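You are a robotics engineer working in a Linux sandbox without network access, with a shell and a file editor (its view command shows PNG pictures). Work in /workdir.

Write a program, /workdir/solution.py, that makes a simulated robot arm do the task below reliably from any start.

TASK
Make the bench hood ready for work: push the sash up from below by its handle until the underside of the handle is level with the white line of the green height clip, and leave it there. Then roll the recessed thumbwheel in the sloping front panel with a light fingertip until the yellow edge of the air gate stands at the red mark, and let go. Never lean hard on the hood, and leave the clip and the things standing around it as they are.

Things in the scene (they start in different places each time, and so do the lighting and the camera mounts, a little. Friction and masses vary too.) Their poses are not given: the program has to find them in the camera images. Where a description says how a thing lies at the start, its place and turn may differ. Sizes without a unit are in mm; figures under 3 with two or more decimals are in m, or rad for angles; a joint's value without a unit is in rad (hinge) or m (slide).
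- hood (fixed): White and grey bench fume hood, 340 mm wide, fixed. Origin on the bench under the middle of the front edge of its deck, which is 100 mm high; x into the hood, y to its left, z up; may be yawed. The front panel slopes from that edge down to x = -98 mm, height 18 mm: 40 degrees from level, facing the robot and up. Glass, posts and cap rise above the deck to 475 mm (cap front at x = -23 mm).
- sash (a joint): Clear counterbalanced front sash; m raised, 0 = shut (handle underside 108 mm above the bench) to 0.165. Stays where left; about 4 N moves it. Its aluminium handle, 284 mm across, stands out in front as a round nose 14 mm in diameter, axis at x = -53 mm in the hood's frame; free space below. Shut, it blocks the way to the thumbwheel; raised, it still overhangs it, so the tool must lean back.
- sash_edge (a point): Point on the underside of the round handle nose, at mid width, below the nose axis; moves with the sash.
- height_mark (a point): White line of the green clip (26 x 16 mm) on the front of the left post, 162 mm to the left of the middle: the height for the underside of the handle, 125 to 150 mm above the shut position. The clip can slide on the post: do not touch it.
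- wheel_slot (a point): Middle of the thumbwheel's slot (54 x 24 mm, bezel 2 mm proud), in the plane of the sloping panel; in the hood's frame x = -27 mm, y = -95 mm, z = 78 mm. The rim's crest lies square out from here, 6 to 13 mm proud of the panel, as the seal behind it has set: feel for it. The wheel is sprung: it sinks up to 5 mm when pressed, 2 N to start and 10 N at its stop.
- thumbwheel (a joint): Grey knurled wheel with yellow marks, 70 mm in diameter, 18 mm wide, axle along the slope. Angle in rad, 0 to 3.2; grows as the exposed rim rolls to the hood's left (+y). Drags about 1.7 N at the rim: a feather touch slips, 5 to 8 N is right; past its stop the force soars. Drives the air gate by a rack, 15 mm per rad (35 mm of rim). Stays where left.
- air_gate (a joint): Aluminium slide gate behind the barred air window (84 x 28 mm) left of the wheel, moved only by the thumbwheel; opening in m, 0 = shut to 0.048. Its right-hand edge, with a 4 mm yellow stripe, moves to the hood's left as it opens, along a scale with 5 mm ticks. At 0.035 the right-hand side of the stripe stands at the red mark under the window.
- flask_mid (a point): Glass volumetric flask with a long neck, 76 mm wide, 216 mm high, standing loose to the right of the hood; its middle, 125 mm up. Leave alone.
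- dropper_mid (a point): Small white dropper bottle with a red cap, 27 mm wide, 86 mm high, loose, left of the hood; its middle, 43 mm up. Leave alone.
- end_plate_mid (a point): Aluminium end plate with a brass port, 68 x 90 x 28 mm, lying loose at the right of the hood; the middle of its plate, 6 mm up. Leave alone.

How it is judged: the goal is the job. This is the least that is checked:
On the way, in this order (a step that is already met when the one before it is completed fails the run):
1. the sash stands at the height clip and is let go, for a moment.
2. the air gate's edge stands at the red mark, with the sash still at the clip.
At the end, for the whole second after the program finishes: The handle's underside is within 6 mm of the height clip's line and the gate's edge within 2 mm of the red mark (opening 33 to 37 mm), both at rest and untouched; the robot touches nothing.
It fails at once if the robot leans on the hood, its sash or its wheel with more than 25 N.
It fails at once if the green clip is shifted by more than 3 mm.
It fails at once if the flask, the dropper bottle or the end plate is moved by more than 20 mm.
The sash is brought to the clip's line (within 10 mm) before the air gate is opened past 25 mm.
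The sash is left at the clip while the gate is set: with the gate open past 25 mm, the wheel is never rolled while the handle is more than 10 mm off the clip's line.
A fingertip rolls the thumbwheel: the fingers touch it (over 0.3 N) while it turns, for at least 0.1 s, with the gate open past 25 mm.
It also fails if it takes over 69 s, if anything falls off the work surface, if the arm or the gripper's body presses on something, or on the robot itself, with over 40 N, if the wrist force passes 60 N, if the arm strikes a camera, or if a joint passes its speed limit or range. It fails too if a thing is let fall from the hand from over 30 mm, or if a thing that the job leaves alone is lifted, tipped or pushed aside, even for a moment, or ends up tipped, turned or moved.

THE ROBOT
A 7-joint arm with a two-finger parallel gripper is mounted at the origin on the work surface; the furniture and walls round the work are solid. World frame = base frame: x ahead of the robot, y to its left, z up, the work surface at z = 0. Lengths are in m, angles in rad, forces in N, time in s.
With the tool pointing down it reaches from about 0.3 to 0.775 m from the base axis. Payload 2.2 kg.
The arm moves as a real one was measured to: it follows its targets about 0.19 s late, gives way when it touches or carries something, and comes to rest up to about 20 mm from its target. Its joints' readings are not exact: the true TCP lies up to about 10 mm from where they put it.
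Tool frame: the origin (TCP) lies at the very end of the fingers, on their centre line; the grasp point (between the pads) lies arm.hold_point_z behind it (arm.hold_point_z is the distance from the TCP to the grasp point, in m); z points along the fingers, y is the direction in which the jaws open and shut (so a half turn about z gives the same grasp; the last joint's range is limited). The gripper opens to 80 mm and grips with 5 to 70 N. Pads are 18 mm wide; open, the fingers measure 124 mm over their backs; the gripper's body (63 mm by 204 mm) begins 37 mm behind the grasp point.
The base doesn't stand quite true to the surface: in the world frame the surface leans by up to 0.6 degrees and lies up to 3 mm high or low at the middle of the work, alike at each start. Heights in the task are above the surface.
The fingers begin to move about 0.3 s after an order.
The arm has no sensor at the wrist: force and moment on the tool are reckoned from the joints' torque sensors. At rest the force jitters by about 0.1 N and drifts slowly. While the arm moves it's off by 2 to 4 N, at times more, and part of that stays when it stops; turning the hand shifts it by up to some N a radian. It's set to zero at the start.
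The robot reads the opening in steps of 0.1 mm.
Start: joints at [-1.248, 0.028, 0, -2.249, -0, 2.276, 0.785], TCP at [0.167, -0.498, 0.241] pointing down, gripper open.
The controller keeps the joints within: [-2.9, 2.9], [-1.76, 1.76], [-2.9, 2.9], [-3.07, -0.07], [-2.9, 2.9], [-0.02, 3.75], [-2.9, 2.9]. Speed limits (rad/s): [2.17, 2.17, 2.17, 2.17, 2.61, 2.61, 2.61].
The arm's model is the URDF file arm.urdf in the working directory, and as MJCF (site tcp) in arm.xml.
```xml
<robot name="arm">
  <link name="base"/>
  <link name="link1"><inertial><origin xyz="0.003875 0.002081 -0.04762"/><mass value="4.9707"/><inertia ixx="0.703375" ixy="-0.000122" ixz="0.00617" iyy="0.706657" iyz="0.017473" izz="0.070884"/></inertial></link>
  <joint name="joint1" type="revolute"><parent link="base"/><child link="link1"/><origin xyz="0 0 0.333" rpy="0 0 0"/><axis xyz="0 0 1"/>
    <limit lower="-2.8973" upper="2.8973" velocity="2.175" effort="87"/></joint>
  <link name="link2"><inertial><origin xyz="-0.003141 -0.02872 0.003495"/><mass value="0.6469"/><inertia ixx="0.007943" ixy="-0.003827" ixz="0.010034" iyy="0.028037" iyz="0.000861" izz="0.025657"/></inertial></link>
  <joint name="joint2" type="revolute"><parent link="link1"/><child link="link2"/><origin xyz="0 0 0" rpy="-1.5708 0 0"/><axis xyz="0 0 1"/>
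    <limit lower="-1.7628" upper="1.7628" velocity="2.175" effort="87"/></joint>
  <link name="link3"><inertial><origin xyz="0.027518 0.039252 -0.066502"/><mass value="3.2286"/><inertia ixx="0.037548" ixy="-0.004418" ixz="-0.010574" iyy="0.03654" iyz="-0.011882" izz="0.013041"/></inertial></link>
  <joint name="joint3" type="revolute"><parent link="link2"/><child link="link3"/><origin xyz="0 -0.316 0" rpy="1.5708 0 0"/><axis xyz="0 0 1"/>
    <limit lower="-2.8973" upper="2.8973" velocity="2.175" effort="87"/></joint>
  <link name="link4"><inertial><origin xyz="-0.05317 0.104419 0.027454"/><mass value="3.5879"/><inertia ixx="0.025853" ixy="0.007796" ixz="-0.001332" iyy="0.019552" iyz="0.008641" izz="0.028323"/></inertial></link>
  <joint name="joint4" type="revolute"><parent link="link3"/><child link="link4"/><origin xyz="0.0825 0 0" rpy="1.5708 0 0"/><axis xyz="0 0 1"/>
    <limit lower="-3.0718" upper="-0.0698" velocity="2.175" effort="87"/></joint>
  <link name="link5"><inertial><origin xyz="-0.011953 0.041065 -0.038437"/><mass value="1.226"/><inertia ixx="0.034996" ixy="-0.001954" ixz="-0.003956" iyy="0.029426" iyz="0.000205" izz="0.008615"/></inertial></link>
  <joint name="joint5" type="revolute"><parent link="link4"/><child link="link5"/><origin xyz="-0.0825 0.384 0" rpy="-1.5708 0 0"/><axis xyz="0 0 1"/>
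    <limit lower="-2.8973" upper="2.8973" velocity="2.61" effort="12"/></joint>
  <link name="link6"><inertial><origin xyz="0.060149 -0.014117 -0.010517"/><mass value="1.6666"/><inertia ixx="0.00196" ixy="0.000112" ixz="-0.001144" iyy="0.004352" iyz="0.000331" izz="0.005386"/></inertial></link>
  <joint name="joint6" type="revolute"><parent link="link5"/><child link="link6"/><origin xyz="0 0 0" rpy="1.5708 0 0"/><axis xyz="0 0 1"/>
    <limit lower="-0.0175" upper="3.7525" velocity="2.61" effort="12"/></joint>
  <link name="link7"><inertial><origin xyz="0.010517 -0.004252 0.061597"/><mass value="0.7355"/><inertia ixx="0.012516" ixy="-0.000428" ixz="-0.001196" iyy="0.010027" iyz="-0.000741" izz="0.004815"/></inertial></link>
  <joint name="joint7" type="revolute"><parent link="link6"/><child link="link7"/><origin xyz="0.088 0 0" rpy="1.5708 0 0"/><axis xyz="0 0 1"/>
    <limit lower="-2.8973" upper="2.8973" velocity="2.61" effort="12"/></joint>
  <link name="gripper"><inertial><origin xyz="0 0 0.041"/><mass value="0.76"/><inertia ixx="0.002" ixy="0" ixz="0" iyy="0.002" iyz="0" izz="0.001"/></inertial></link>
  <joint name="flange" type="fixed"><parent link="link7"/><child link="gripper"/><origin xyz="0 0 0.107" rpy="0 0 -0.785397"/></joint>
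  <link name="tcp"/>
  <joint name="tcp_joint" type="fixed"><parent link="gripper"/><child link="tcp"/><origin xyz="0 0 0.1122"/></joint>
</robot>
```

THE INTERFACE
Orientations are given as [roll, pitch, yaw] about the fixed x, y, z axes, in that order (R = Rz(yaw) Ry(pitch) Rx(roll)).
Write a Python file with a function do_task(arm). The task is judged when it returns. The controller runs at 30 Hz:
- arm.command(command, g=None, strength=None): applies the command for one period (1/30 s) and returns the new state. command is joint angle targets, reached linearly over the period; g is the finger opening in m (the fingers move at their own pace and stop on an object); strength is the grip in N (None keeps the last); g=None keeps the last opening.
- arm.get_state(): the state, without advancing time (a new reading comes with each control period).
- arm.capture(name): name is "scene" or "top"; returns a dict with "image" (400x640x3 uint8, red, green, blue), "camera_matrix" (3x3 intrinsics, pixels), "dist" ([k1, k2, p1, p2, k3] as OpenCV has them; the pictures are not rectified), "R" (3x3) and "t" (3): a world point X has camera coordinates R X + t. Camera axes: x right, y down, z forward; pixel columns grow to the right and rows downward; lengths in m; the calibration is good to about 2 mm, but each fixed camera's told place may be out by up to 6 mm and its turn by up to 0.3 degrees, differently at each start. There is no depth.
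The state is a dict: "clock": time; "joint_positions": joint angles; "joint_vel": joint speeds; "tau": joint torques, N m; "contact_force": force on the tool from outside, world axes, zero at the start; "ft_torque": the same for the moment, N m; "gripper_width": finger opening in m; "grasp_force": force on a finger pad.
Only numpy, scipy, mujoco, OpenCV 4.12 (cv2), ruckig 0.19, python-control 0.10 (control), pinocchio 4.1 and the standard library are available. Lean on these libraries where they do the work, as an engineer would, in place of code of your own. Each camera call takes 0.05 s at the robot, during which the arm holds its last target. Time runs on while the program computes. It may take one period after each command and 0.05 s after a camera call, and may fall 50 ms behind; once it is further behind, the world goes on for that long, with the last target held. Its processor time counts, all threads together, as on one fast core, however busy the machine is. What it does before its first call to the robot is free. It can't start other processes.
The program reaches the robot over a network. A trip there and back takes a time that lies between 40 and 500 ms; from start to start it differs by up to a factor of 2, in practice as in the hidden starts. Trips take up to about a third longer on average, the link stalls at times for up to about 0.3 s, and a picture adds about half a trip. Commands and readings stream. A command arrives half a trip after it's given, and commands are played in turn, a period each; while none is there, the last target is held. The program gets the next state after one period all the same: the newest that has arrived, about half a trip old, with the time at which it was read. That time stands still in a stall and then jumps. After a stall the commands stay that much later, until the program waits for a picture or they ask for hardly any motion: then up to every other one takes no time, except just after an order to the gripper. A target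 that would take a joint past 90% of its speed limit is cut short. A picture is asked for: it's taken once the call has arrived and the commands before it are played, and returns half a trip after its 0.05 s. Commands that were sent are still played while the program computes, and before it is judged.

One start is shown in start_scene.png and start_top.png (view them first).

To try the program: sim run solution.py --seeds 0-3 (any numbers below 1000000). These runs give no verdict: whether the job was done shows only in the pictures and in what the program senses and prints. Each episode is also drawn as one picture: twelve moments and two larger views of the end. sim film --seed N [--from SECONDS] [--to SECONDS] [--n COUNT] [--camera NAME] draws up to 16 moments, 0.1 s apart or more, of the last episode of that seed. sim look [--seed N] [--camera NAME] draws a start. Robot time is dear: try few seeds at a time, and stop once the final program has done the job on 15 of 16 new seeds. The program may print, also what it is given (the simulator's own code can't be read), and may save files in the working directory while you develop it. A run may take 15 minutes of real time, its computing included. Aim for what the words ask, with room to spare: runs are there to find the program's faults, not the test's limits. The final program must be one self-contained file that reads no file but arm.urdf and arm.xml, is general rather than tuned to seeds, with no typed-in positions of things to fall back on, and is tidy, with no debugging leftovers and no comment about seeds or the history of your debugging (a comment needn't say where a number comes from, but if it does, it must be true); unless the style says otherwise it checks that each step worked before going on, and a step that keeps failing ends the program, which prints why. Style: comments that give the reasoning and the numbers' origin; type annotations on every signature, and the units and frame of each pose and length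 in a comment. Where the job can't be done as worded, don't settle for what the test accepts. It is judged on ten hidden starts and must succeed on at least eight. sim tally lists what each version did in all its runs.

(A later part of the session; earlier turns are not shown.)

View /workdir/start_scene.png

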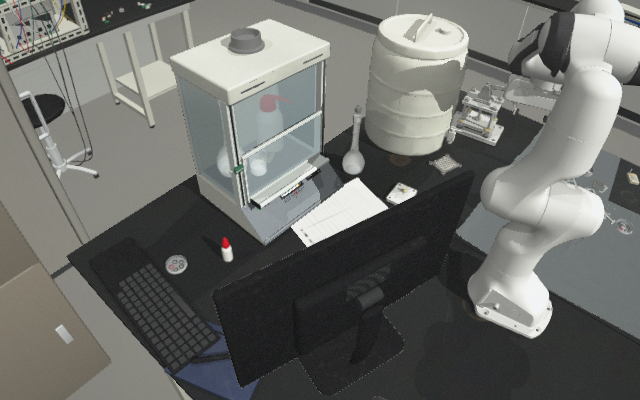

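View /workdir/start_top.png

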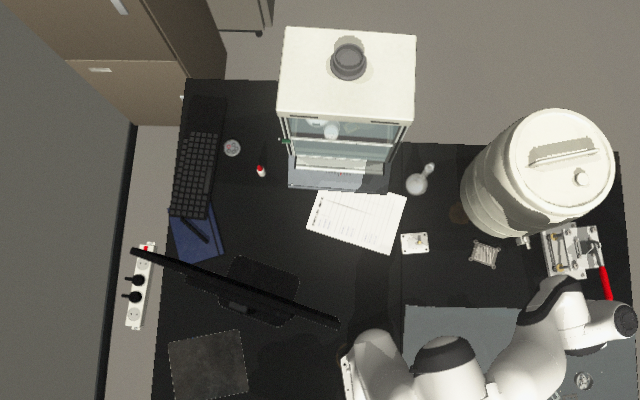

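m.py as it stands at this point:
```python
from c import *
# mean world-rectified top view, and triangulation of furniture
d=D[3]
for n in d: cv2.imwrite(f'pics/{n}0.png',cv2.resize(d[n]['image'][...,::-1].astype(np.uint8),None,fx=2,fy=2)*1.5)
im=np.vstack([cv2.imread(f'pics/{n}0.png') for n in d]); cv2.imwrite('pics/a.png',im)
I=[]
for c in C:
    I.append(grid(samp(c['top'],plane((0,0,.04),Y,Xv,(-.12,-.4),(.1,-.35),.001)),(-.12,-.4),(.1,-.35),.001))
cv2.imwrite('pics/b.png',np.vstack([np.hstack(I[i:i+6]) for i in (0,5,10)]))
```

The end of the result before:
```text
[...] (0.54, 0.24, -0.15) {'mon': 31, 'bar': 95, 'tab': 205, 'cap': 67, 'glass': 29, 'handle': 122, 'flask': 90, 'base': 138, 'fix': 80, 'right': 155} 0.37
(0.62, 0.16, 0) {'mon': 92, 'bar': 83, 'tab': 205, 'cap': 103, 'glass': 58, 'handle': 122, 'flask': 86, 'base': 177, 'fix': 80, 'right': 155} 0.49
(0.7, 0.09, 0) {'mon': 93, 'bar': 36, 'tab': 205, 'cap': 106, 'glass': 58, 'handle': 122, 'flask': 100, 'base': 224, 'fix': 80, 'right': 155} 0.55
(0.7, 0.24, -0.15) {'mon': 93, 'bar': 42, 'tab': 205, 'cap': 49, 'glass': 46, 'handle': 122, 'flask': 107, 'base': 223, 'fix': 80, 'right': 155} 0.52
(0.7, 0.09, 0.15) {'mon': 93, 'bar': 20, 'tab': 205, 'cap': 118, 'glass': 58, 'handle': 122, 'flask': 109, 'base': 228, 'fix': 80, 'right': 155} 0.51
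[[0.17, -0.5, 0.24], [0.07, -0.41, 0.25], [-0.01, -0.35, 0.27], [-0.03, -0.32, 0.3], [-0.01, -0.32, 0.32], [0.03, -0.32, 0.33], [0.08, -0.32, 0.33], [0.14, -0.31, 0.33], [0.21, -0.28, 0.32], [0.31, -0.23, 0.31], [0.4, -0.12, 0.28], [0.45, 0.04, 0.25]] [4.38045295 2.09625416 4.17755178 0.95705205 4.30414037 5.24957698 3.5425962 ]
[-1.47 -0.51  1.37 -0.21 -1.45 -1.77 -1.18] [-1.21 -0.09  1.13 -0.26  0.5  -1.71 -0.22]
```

```bash
cd /workdir; cat > log.py <<'E'


# ---- development logging
import pickle as _pk, time as _tm, traceback as _tb
class _Rec:
    def __init__(s,a): s.a=a; s.L=[]; s.P=[]; s.hold_point_z=a.hold_point_z
    def command(s,q,g=None,strength=None):
        r=s.a.command(q,g,strength); s.L.append((np.array(q),r)); return r
    def get_state(s): return s.a.get_state()
    def capture(s,n):
        r=s.a.capture(n); s.P.append((n,len(s.L),r)); return r
_orig=do_task
def do_task(arm):
    r=_Rec(arm)
    try: _orig(r)
    finally:
        n='data/r_%s_%d.pkl'%(_TAG,round(r.P[0][2]['t'][0]*1e5)); _pk.dump((r.L,r.P),open(n,'wb')); print(n,'end clock',round(arm.get_state()['clock'],1))
E
cat > x1.py <<'E'
from scipy.interpolate import BPoly
def mj(n):
    t=np.arange(1,n+1)/n; return t**3*(10-15*t+6*t*t)
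def do_task(arm):
    K=Kinematics()
    V={n:photograph(arm,n,2) for n in('top','scene')}
    T,v=locate_hood(V); print(T.translation,clip_height(v))
    q0=np.array([-1.248, 0.028, 0, -2.249, -0, 2.276, 0.785]); a=np.radians(40)
    p=np.array([-.08,-.06,.25]); q=K.solve(T*tool_pose(p,a),K.POSTURE)
    B=BPoly(np.array([q0,[-2.78,-0.46,1.37,-2.31,-1.0,0.53,-0.15],[-2.9,1.04,2.9,-2.92,-1.38,0.62,-0.98],q])[:,None],[0,1])
    for s in mj(135): arm.command(B(s),0.0)
    def go(p1,t,w=.7):
        nonlocal p,q
        for s in mj(int(t*30)):
            q=K.solve(T*tool_pose(p+s*(p1-p),a),q); arm.command(q)
        p=p1
        for _ in range(int(w*30)): arm.command(q)
    go(p,.1,1); go(np.array([-.11,-.06,.13]),1.5,1); arm.capture('scene'); arm.capture('top')
    for d in (-.03*LEFT,.03*LEFT,-.01*LEFT,.01*LEFT,.02*OUT_OF_PANEL,-.02*OUT_OF_PANEL,-.02*UP_SLOPE,.02*UP_SLOPE): go(p+d,1.2)
    go(p+.015*OUT_OF_PANEL,2.5);go(p-.015*OUT_OF_PANEL,2.5)
E
cat > mk.sh <<'E'
# usage: mk.sh tag files...
t=$1; shift; cat "$@" > dev.py; echo "_TAG='$t'" >> dev.py; cat log.py >> dev.py
E
sh mk.sh x1 vis.py kin.py x1.py; sim run dev.py --seeds 2; ls pics
```

```text
seed 2: ran (31.87 s, 0.07 s of it while the program computed)
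  peaks (forces smoothed over 0.04 s; joint_speed as a share of its limit): {'wrist_N': 0.86, 'joint_speed': 0.63}
  printed:
    [ 5.76222356e-01  2.36093225e-01 -4.04311720e-04] 0.24922924657598322
    data/r_x1_17750.pkl end clock 30.5
seed 2 drawn, picture: /workdir/pics/film_17_2.png
1 run
a.png
b.png
film_17_2.png
look_1.png
look_2.png
look_3.png
look_4.png
look_5.png
m.png
o1.png
o2.png
s.png
scene0.png
t.png
top0.png
```

View /workdir/pics/film_17_2.png

```bash
cd /workdir; python -c "import matplotlib" ; cat > pl.py <<'E'
import numpy as np,cv2,pickle
def plot(fn,t,rows,W=1800,Hh=190):
    out=[]; cols=[(200,0,0),(0,150,0),(0,0,220),(0,0,0),(200,0,200),(0,160,200),(150,150,0)]
    for nm,Yy in rows:
        Yy=np.array(Yy).reshape(len(t),-1); im=np.full((Hh,W,3),255,np.uint8); lo,hi=np.nanmin(Yy),np.nanmax(Yy)+1e-9
        X=50+(t-t[0])/(t[-1]-t[0])*(W-60); f=lambda y:Hh-8-(y-lo)/(hi-lo)*(Hh-16)
        st=10**np.floor(np.log10((hi-lo)/2.5)); st*= 2 if (hi-lo)/st>12 else 1
        for y in np.arange(np.ceil(lo/st)*st,hi,st): cv2.line(im,(45,int(f(y))),(W,int(f(y))),(225,)*3); cv2.putText(im,f'{y:.3g}',(0,int(f(y))+4),0,.4,(0,0,0))
        for x in range(int(t[0])+1,int(t[-1])+1): xx=int(np.interp(x,t,X)); cv2.line(im,(xx,0),(xx,Hh),(225,)*3); cv2.putText(im,str(x),(xx,Hh-2),0,.35,(0,0,0))
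        for k in range(Yy.shape[1]): cv2.polylines(im,[np.c_[X,f(Yy[:,k])].round().astype(np.int32)],False,cols[k],1,cv2.LINE_AA)
        cv2.putText(im,nm,(60,14),0,.5,(0,0,0)); im[-1]=0; out.append(im)
    cv2.imwrite(fn,np.vstack(out))
E
cat > a1.py <<'E'
exec(open('vis.py').read()+open('kin.py').read())
from pl import *
K=Kinematics(); L,P=pickle.load(open('data/r_x1_17750.pkl','rb'))
Qc=np.array([l[0] for l in L]); g=lambda k:np.array([l[1][k] for l in L]); Q=g('joint_positions'); t=np.arange(len(L))/30
Rh=pin.rpy.rpyToMatrix(0,0,-.124); B=Rh@np.c_[LEFT,UP_SLOPE,OUT_OF_PANEL]
pc=np.array([K.pose(q).translation for q in Qc])@B*1e3; pm=np.array([K.pose(q).translation for q in Q])@B*1e3; i=230
o=pc[-1]
plot('pics/a.png',t[i:],[(n,np.c_[pc[i:,k],pm[i:,k]]-o[k]) for k,n in enumerate('ysn')]+[('q err mrad',(Qc[i-7:-7]-Q[i:])*1e3),('F ysn',g('contact_force')[i:]@B),('M',g('ft_torque')[i:]@B),('clock',g('clock')[i:]-t[i:])],Hh=230)
print(((Qc-Q)[[160,230,-1]]*1e3).round(1), g('gripper_width')[[0,10,20,30,60,-1]])
E
python a1.py
```

View /workdir/pics/a.png

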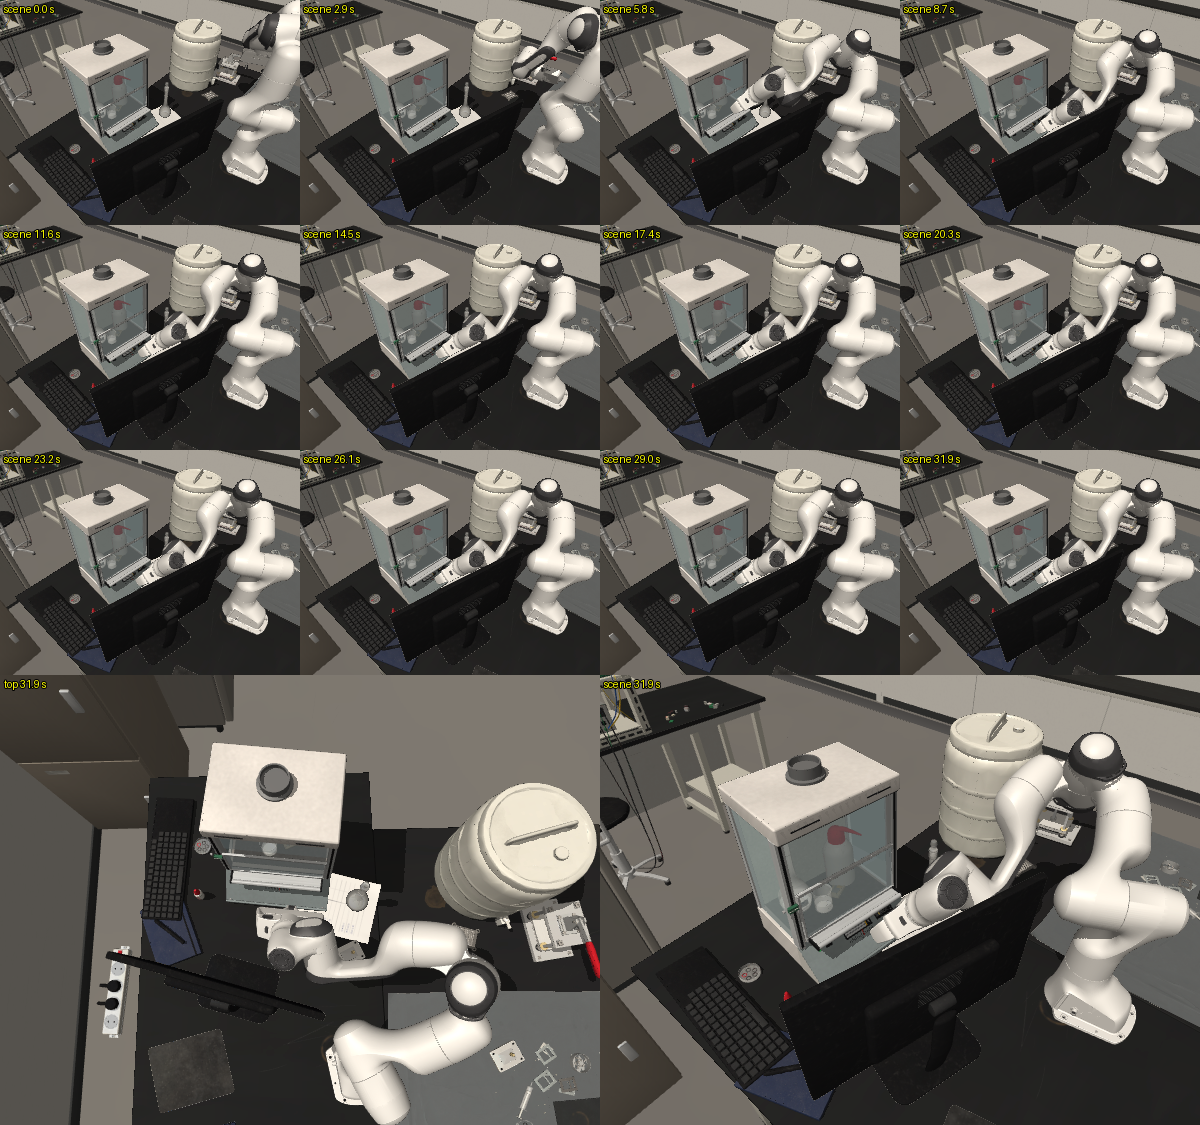

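```text
[[  3.2   8.9  -5.    6.5 -20.6  21.4  10.2]
 [  1.  -44.5  -0.9  -9.1 -17.   31.1  39.4]
 [  6.4 -19.8  -1.4   6.8  -8.4   9.3 -10. ]] [0.080512 0.080068 0.049876 0.016576 0.000444 0.000444]
```

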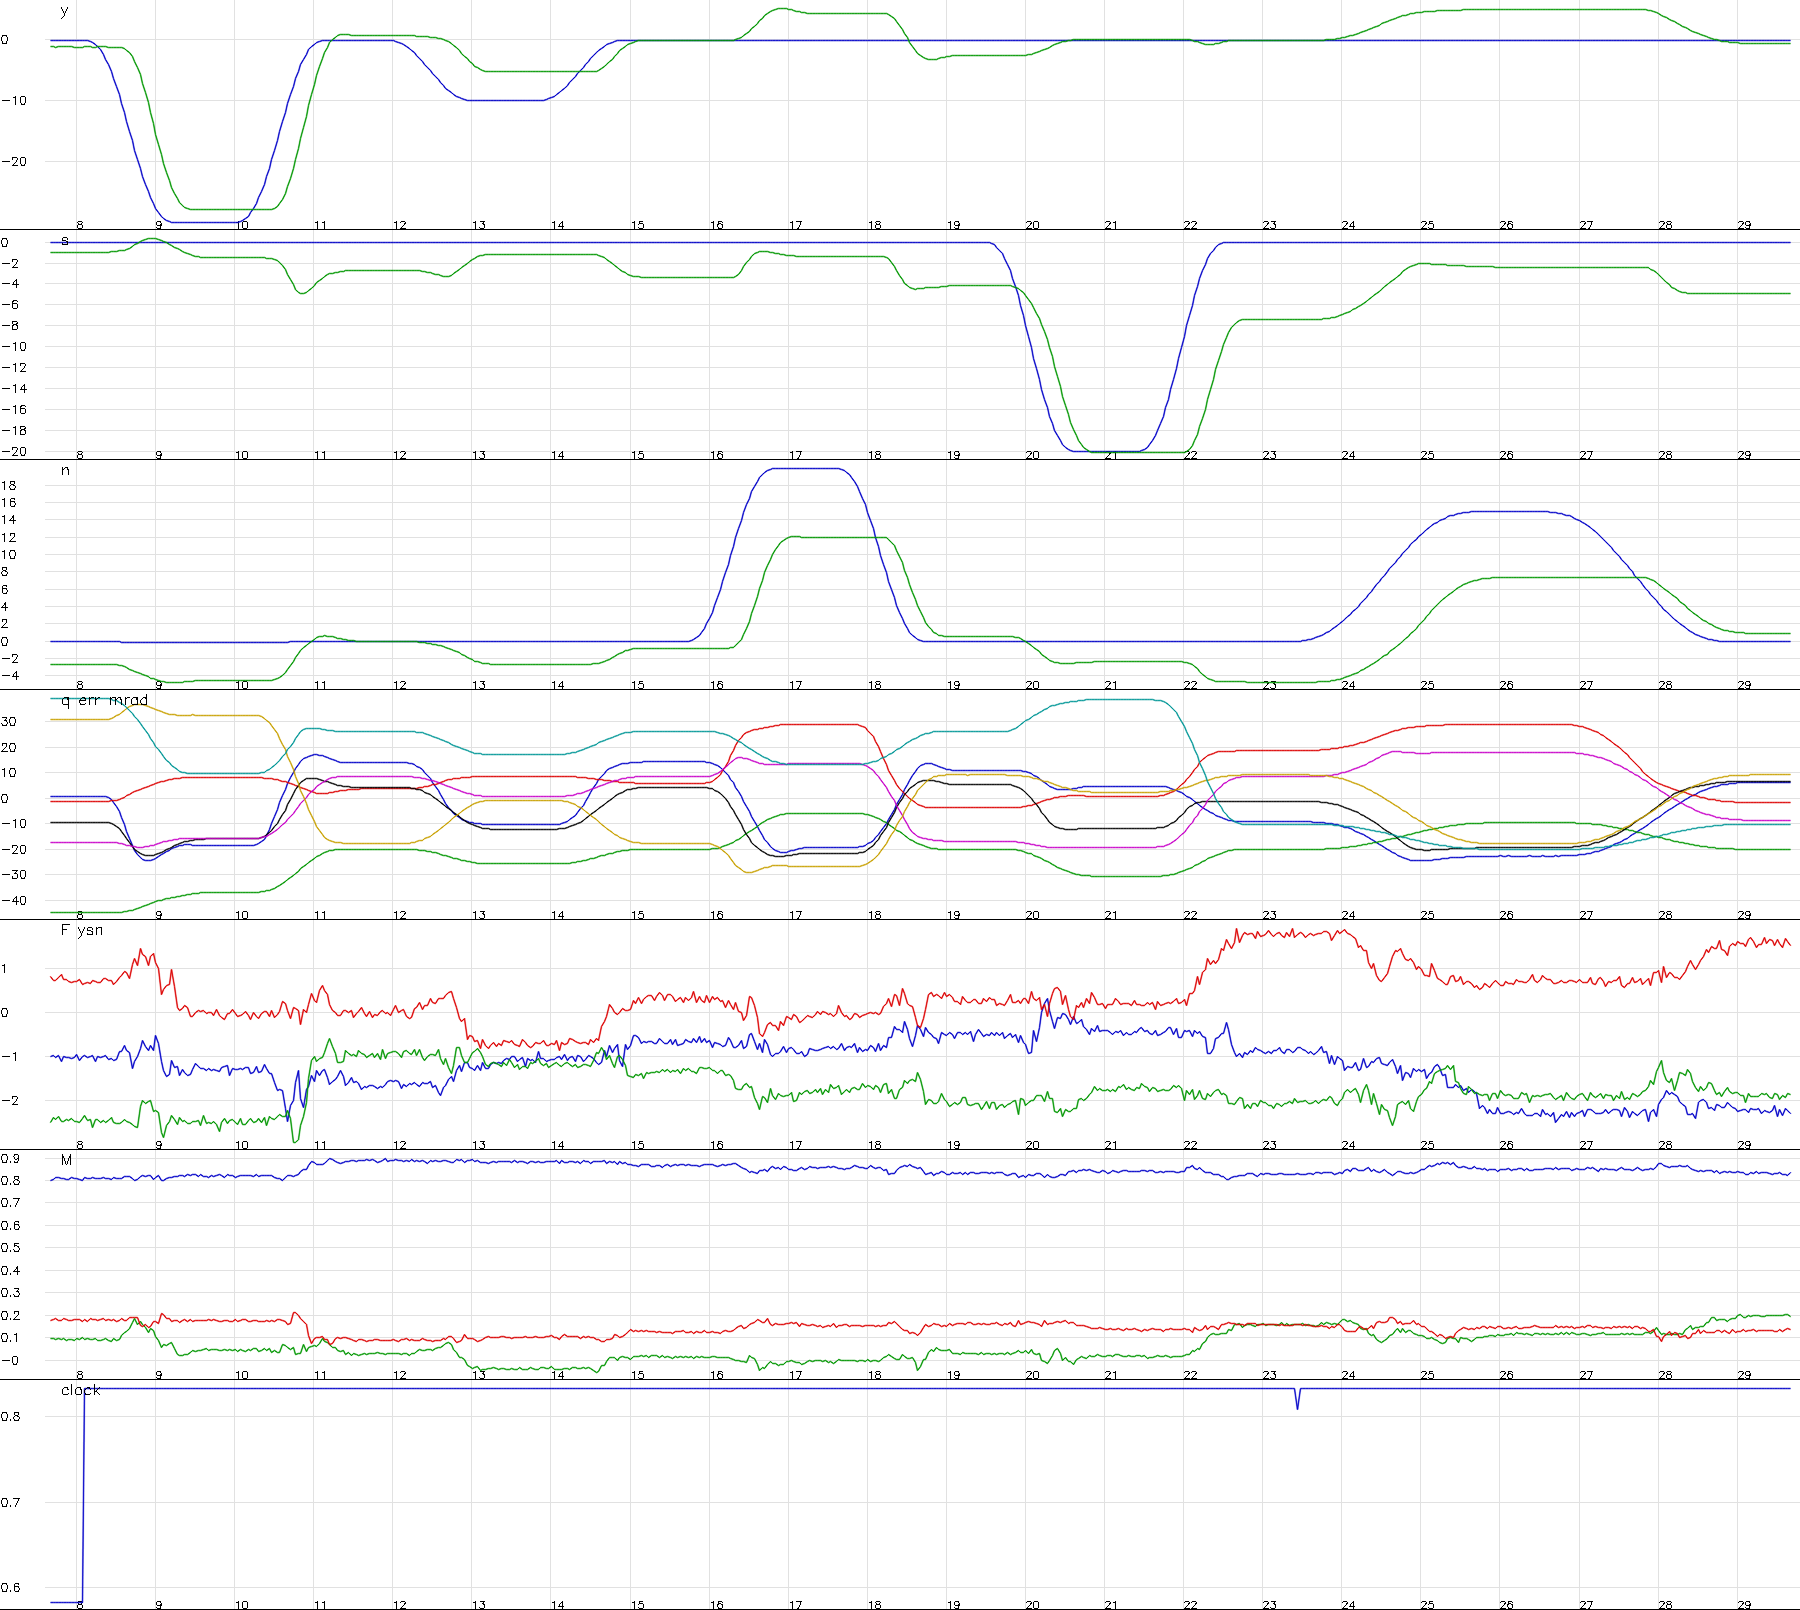

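```bash
cd /workdir; cat > a2.py <<'E'
exec(open('a1.py').read().split('o=pc')[0])
def sim(p,qc,q0,dl=2):
    tau,d,o,kv,t2=p; q=q0; v=0; out=[]; 
    for k in range(len(qc)):
        out.append(q)
        for _ in range(4):
            e=qc[max(0,k-dl)]-q-o; v+=(np.sign(e)*max(abs(e)-d,0)/tau-v)*min(1,1/120/t2); q+=v/120
    return np.array(out)
rows=[]
for j in range(7):
    r=least_squares(lambda p:sim(p,Qc[i:,j],Q[i,j])-Q[i:,j],[.15,.008,np.median(Qc[i:,j]-Q[i:,j]),0,.04],x_scale=[.1,.01,.01,1,.05]); print(j,r.x.round(4),np.std(r.fun))
    rows.append((f'q{j+1}',1e3*(np.c_[Qc[i:,j],Q[i:,j],Q[i:,j]+r.fun]-Qc[i,j])))
plot('pics/a.png',t[i:],rows,Hh=230)
plot('pics/b.png',t[:i],[('err',1e3*(Qc[np.maximum(0,np.arange(i)-7)]-Q[:i])),('F',g('contact_force')[:i]@B),('v',g('joint_vel')[:i])],Hh=300,W=1200)
E
python a2.py
```

View /workdir/pics/a.png

View /workdir/pics/b.png

```text
0 [ 0.1863  0.0138 -0.0047  0.      0.0591] 0.0042987961970923005
1 [ 0.0484  0.0208 -0.0234  0.      0.3423] 0.0003357995743560082
2 [0.2491 0.0113 0.0139 0.     0.0082] 0.0032850001892214264
3 [ 0.2015  0.0104 -0.0069  0.      0.0644] 0.002927011191054022
4 [ 0.0856  0.0188 -0.0003  0.      0.1544] 0.0013858233047791047
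5 [ 1.2804  0.0116 -0.0026  0.      0.0052] 0.0037561386098067476
6 [ 1.0355e+00  2.2600e-02  3.5000e-03 -0.0000e+00  3.0000e-04] 0.003669949574817336
scipy/optimize/_lsq/trf.py:527: RuntimeWarning: overflow encountered in dot
  cost_new = 0.5 * np.dot(f_new, f_new)
/workdir/a2.py:7: RuntimeWarning: overflow encountered in scalar subtract
  e=qc[max(0,k-dl)]-q-o; v+=(np.sign(e)*max(abs(e)-d,0)/tau-v)*min(1,1/120/t2); q+=v/120
```

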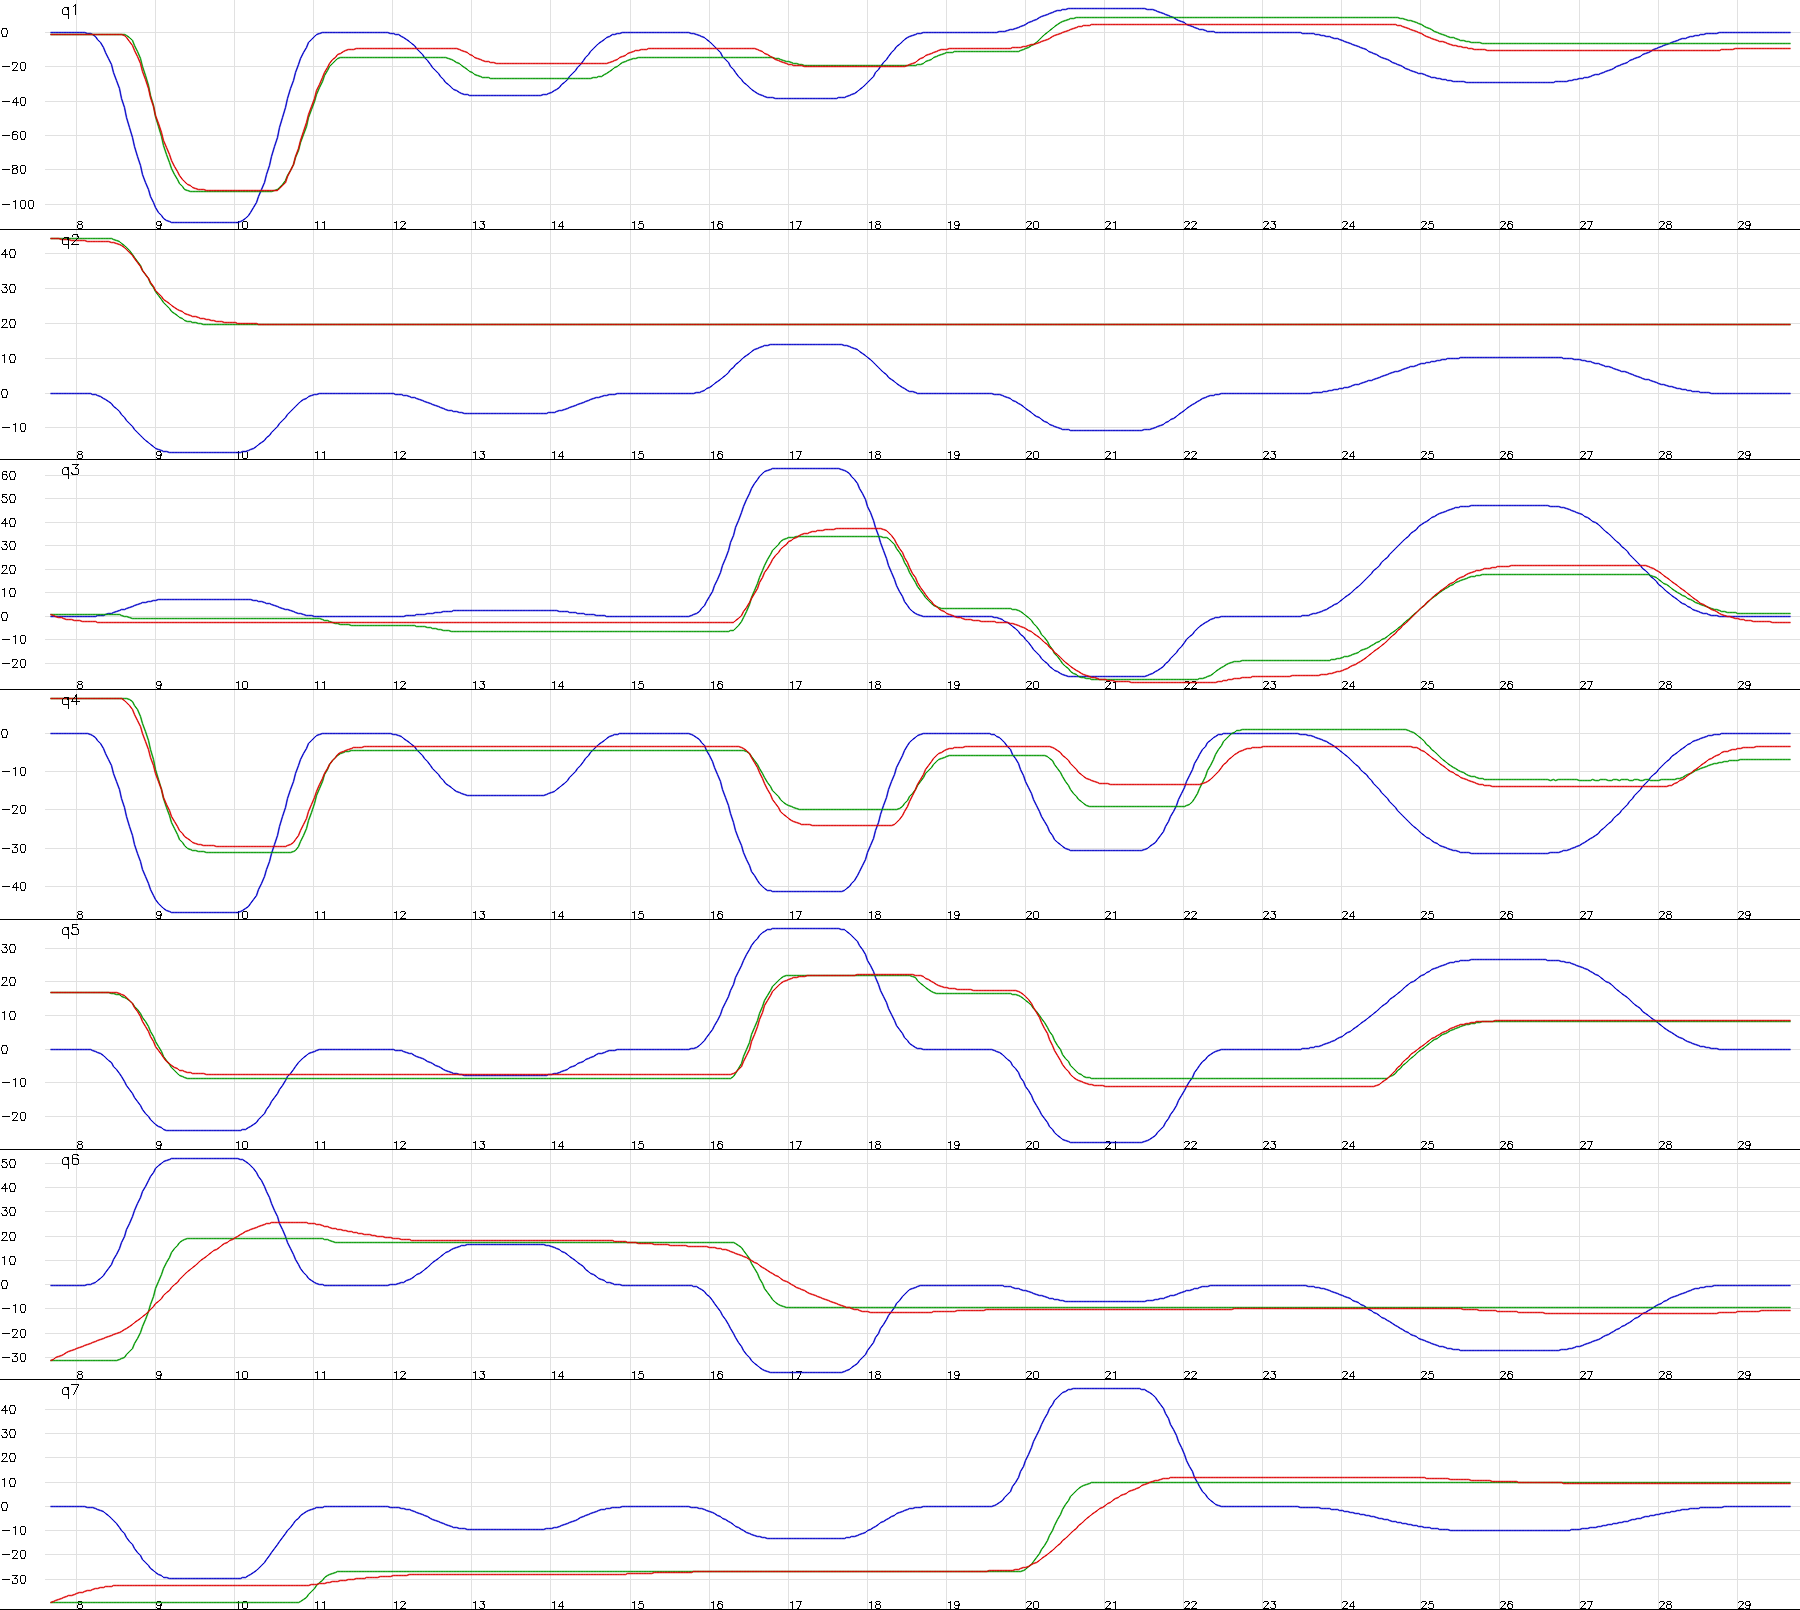

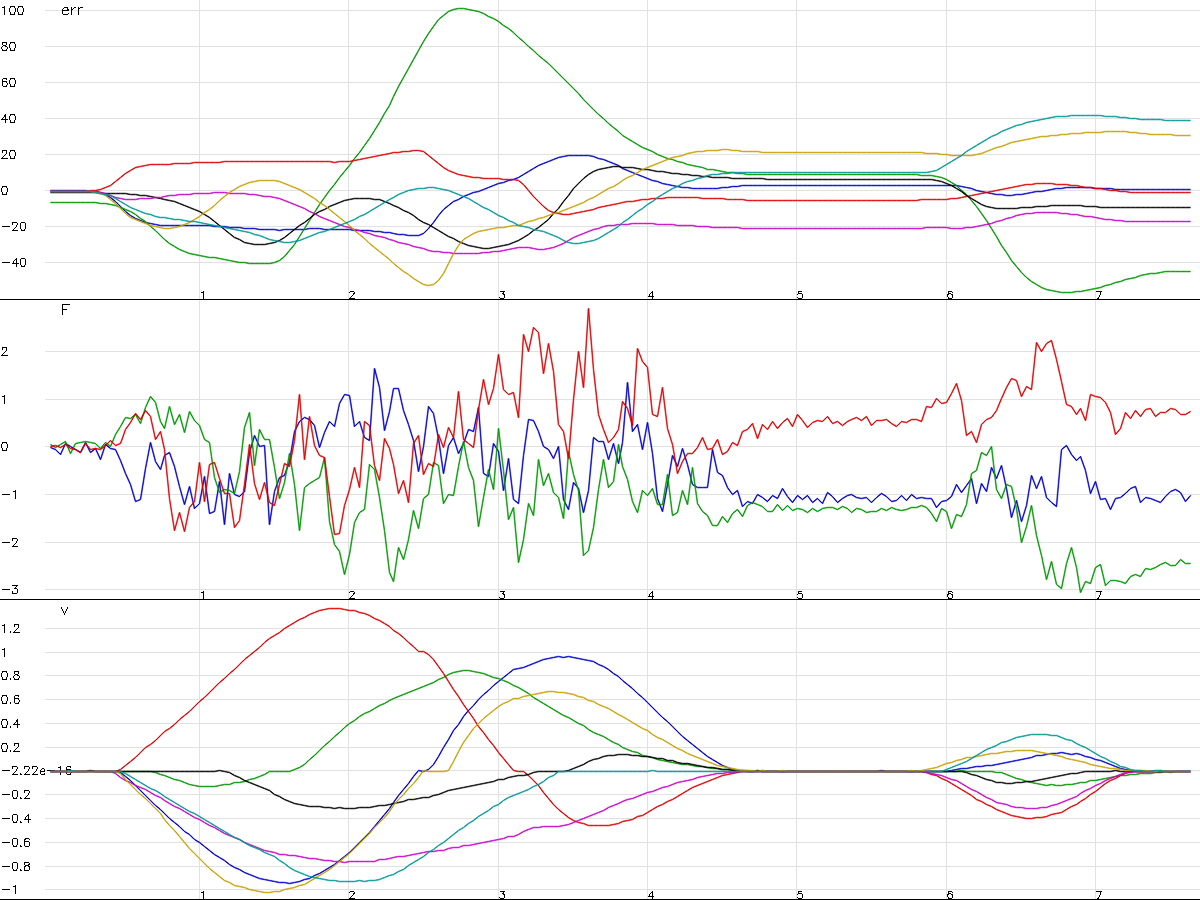

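```bash
cd /workdir; cat > a3.py <<'E'
exec(open('a1.py').read().split('o=pc')[0])
from scipy.signal import savgol_filter
V=g('joint_vel'); Vs=savgol_filter(Q,5,3,deriv=1,axis=0)*30; A=savgol_filter(Q,7,3,deriv=2,axis=0)*900
arm=np.array([.161,.236,.154,.104,.0567,.0485,.033])
J=np.array([K.jacobian(q) for q in Q]); tau=np.array([pin.rnea(K.model,K.data,q,v,a)-pin.computeGeneralizedGravity(K.model,K.data,q)+arm*a for q,v,a in zip(Q,Vs,A)])
G=np.array([pin.computeGeneralizedGravity(K.model,K.data,q).copy() for q in Q])
mov=np.abs(Vs)>.015; mov[240:250]=0
def res(p):
    dl,kx,kr,dx,dr,mp=p[:6]; kq,dq,f,o=p[6:].reshape(4,7)
    qc=np.array([np.interp(np.arange(len(Q))-dl,np.arange(len(Q)),Qc[:,j]) for j in range(7)]).T; e=qc-Q
    w=np.einsum('nij,nj->ni',J,e)*np.repeat([kx,kr],3)-np.einsum('nij,nj->ni',J,Vs)*np.repeat([dx,dr],3); w[:,2]-=mp
    r=np.einsum('nij,ni->nj',J,w)+kq*e-dq*Vs-f*np.sign(Vs)-o-tau
    return np.r_[r[mov],(kq-KQ)*W]
KQ=np.array([40,30,50,25,35,25,10.])
for W in (1,.05):
    r=least_squares(res,np.r_[2,400,15,37,2,0,KQ,4,6,5,5,3,2,1,[.5]*7,[0]*7],x_scale='jac'); print(r.x[:6].round(2)); print(r.x[6:].reshape(4,7).round(2),np.std(r.fun))
E
python a3.py
```

```text
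[  3.02 188.07   9.56  19.3    1.55   1.43]
[[ 4.004e+01  2.992e+01  4.967e+01  2.485e+01  3.487e+01  2.509e+01
   9.900e+00]
 [ 6.340e+00  7.630e+00  5.770e+00  4.340e+00  4.210e+00  2.670e+00
   1.120e+00]
 [ 6.100e-01  7.300e-01  7.400e-01  4.800e-01  6.800e-01  8.900e-01
   3.700e-01]
 [-2.500e-01 -4.600e-01  3.200e-01 -1.700e-01 -3.000e-02 -2.000e-02
   5.000e-02]] 0.1463499839418485
[  2.73 183.62   8.31  22.25   1.41   1.23]
[[ 3.841e+01  2.507e+01  2.884e+01  1.007e+01  2.501e+01  2.576e+01
   3.720e+00]
 [ 6.170e+00  6.680e+00  3.430e+00  3.090e+00  3.100e+00  2.850e+00
   4.300e-01]
 [ 6.100e-01  6.400e-01  4.600e-01  2.800e-01  5.200e-01  9.200e-01
   1.900e-01]
 [-2.800e-01 -3.700e-01  1.600e-01 -3.000e-02 -5.000e-02 -6.000e-02
  -0.000e+00]] 0.11749869190913001
```

```bash
cd /workdir; cat > a4.py <<'E'
exec(open('a3.py').read().split('def res')[0])
np.set_printoptions(suppress=True,precision=3,linewidth=160)
from scipy.signal import lfilter
mov=np.abs(Vs)>.02; mov[240:250]=0
def res(p,full=False):
    dl,kx,kr,dx,dr,mp,al,ms=p[:8]; kq,dq,f,o,fl,gc=p[8:].reshape(6,7)
    qc=np.array([np.interp(np.arange(len(Q))-dl,np.arange(len(Q)),Qc[:,j]) for j in range(7)]).T
    qc=lfilter([1-al],[1,-al],qc-qc[0],axis=0)+qc[0]; e=qc-Q
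    w=np.einsum('nij,nj->ni',J,e)*np.repeat([kx,kr],3)-np.einsum('nij,nj->ni',J,Vs)*np.repeat([dx,dr],3); w[:,2]-=mp
    r=np.einsum('nij,ni->nj',J,w)+kq*e-dq*Vs-(f+fl*abs(G))*np.sign(Vs)-o-gc*G-ms*tau
    if full: return r*mov
    return np.r_[r[mov],(kq-KQ)*W,fl*.3,gc*.3,o*.1]
KQ=np.array([40,30,50,25,35,25,10.])
for W in (1,.03):
    r=least_squares(res,np.r_[2,400,15,37,2,0,.1,1,KQ,4,6,5,5,3,2,1,[.5]*7,[0]*21],x_scale='jac'); print(r.x[:8].round(2)); print(r.x[8:].reshape(6,7),np.std(r.fun))
    if W==1: R=res(r.x,True)
plot('pics/a.png',t,[(f'{j}',np.c_[R[:,j],np.clip(Vs[:,j]*3,-.3,.3)]) for j in range(7)])
E
python a4.py
```

View /workdir/pics/a.png

```text
[  4.   208.71   9.71  19.56   1.33   3.68  -0.98   0.81]
[[40.012 29.982 49.819 24.914 34.954 25.023  9.939]
 [ 5.697  6.109  5.352  2.043  3.752  2.349  1.048]
 [ 0.585  2.22   1.375  0.532  0.672  0.825  0.378]
 [-0.231 -0.691 -0.649 -0.082  0.195  0.243  0.059]
 [ 0.    -0.088 -0.031  0.008 -0.013  0.042 -0.173]
 [-0.    -0.016  0.003 -0.06   0.026 -0.232 -1.05 ]] 0.09437860050608637
[ 3.   95.65  4.6   9.63  0.65  1.52  0.29  0.37]
[[19.959 14.979 15.995  6.05  16.017 13.849  2.434]
 [ 2.791  2.989  1.709  0.799  1.739  1.283  0.253]
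 [ 0.292  1.075  0.502  0.198  0.315  0.387  0.112]
 [-0.132 -0.25  -0.283 -0.     0.066  0.07   0.005]
 [ 0.    -0.042 -0.013 -0.001 -0.023  0.062 -0.037]
 [ 0.    -0.     0.    -0.023  0.021 -0.085 -0.181]] 0.05240235286174191
/workdir/a4.py:9: RuntimeWarning: overflow encountered in multiply
  w=np.einsum('nij,nj->ni',J,e)*np.repeat([kx,kr],3)-np.einsum('nij,nj->ni',J,Vs)*np.repeat([dx,dr],3); w[:,2]-=mp
/workdir/a4.py:10: RuntimeWarning: overflow encountered in multiply
  r=np.einsum('nij,ni->nj',J,w)+kq*e-dq*Vs-(f+fl*abs(G))*np.sign(Vs)-o-gc*G-ms*tau
```

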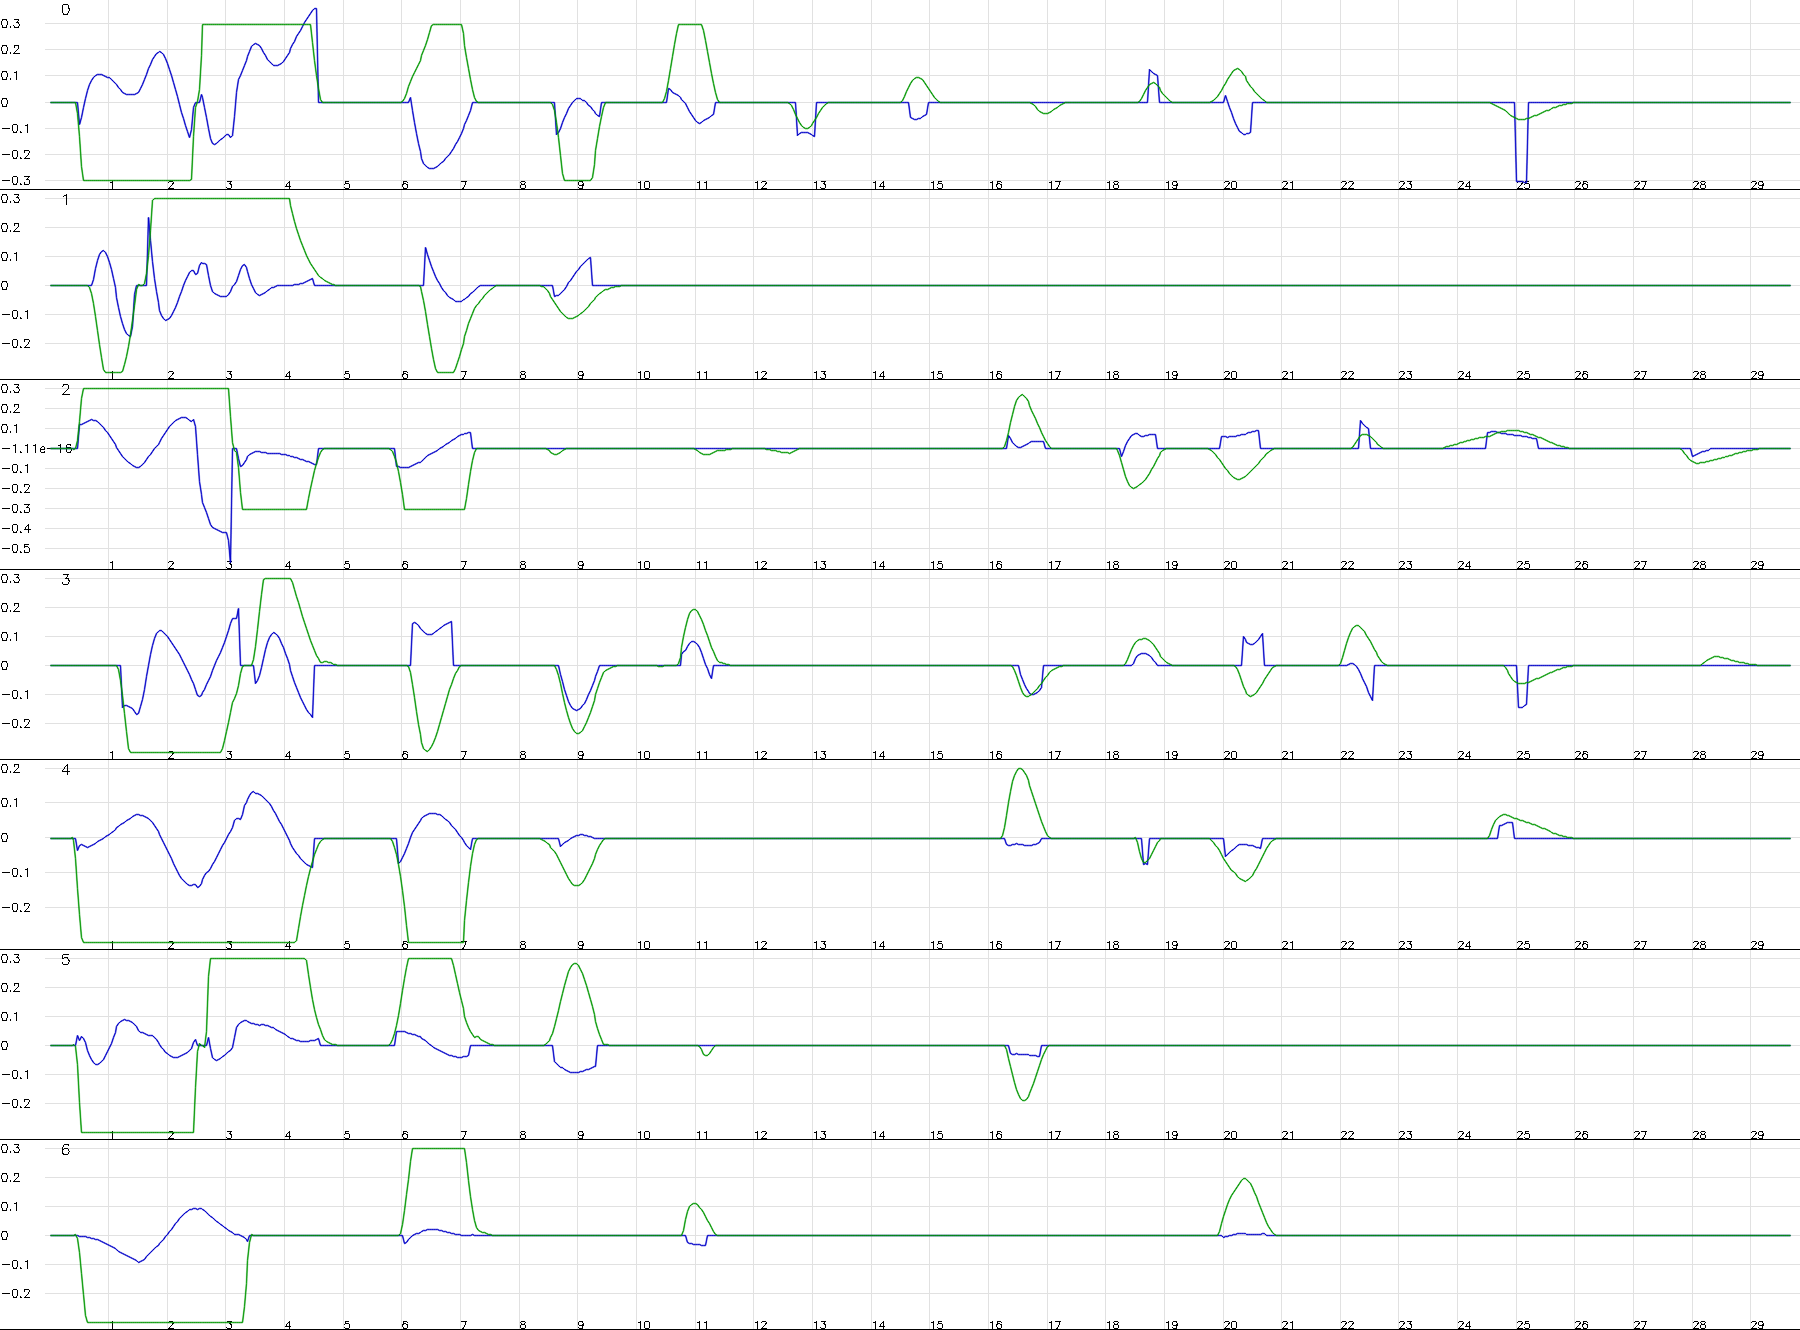

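```bash
cd /workdir; cat > a4.py <<'E'
exec(open('a3.py').read().split('def res')[0])
np.set_printoptions(suppress=True,precision=3,linewidth=160)
mov=np.abs(Vs)>.02; mov[240:250]=0
Z=np.array([K.pose(q).rotation[:,2] for q in Q]); J0=J
def res(p,full=False):
    dl,kx,kr,dx,dr,mp,zo,ms=p[:8]; kq,dq,f,o,fl,gc=p[8:].reshape(6,7)
    J=J0.copy(); J[:,:3]+=np.cross(J0[:,3:],Z[:,:,None]*zo,axis=1)
    qc=np.array([np.interp(np.arange(len(Q))-dl,np.arange(len(Q)),Qc[:,j]) for j in range(7)]).T
    e=qc-Q
    w=np.einsum('nij,nj->ni',J,e)*np.repeat([kx,kr],3)-np.einsum('nij,nj->ni',J,Vs)*np.repeat([dx,dr],3); w[:,2]-=mp
    r=np.einsum('nij,ni->nj',J,w)+kq*e-dq*Vs-(f+fl*abs(G))*np.sign(Vs)-o-gc*G-ms*tau
    if full: return r*mov
    return np.r_[r[mov],(kq-KQ)*W,fl*PR,gc*PR,o*.1]
KQ=np.array([40,30,50,25,35,25,10.])
for W,PR in ((1,1),(1,1000)):
    r=least_squares(res,np.r_[2.5,400,15,37,2,0,-.1,1,KQ,4,6,5,5,3,2,1,[.5]*7,[0]*21],x_scale='jac'); print(r.x[:8].round(2)); print(r.x[8:].reshape(6,7),np.std(r.fun))
    if PR==1: R=res(r.x,True)
plot('pics/a.png',t,[(f'{j}',np.c_[R[:,j],np.clip(Vs[:,j],-.1,.1)]) for j in range(7)])
E
python a4.py
```

```text
[  3.75 395.6   14.21  34.15   1.84   2.86  -0.11   0.97]
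[[40.009 29.995 49.978 25.014 34.999 24.992  9.95 ]
 [ 4.969  6.743  5.063  5.582  2.845  1.976  0.956]
 [ 0.764  0.727  0.78   0.668  0.734  0.747  0.394]
 [-0.153 -0.486 -0.097 -0.42  -0.114 -0.114  0.044]
 [-0.     0.014  0.01   0.011 -0.181  0.058 -0.021]
 [ 0.    -0.004  0.013 -0.012  0.307  0.029 -0.096]] 0.029640628220722047
[  3.56 383.87  15.9   35.36   2.15   3.05  -0.12   1.06]
[[40.038 30.004 49.945 24.964 34.925 24.985  9.946]
 [ 5.168  6.635  5.153  6.927  3.086  1.989  1.016]
 [ 0.752  0.978  0.959  0.683  0.733  0.884  0.412]
 [-0.148 -0.412  0.051 -0.537 -0.113 -0.107  0.032]
 [ 0.    -0.     0.     0.     0.     0.    -0.   ]
 [ 0.    -0.     0.    -0.     0.     0.    -0.   ]] 0.061696002855337904
```

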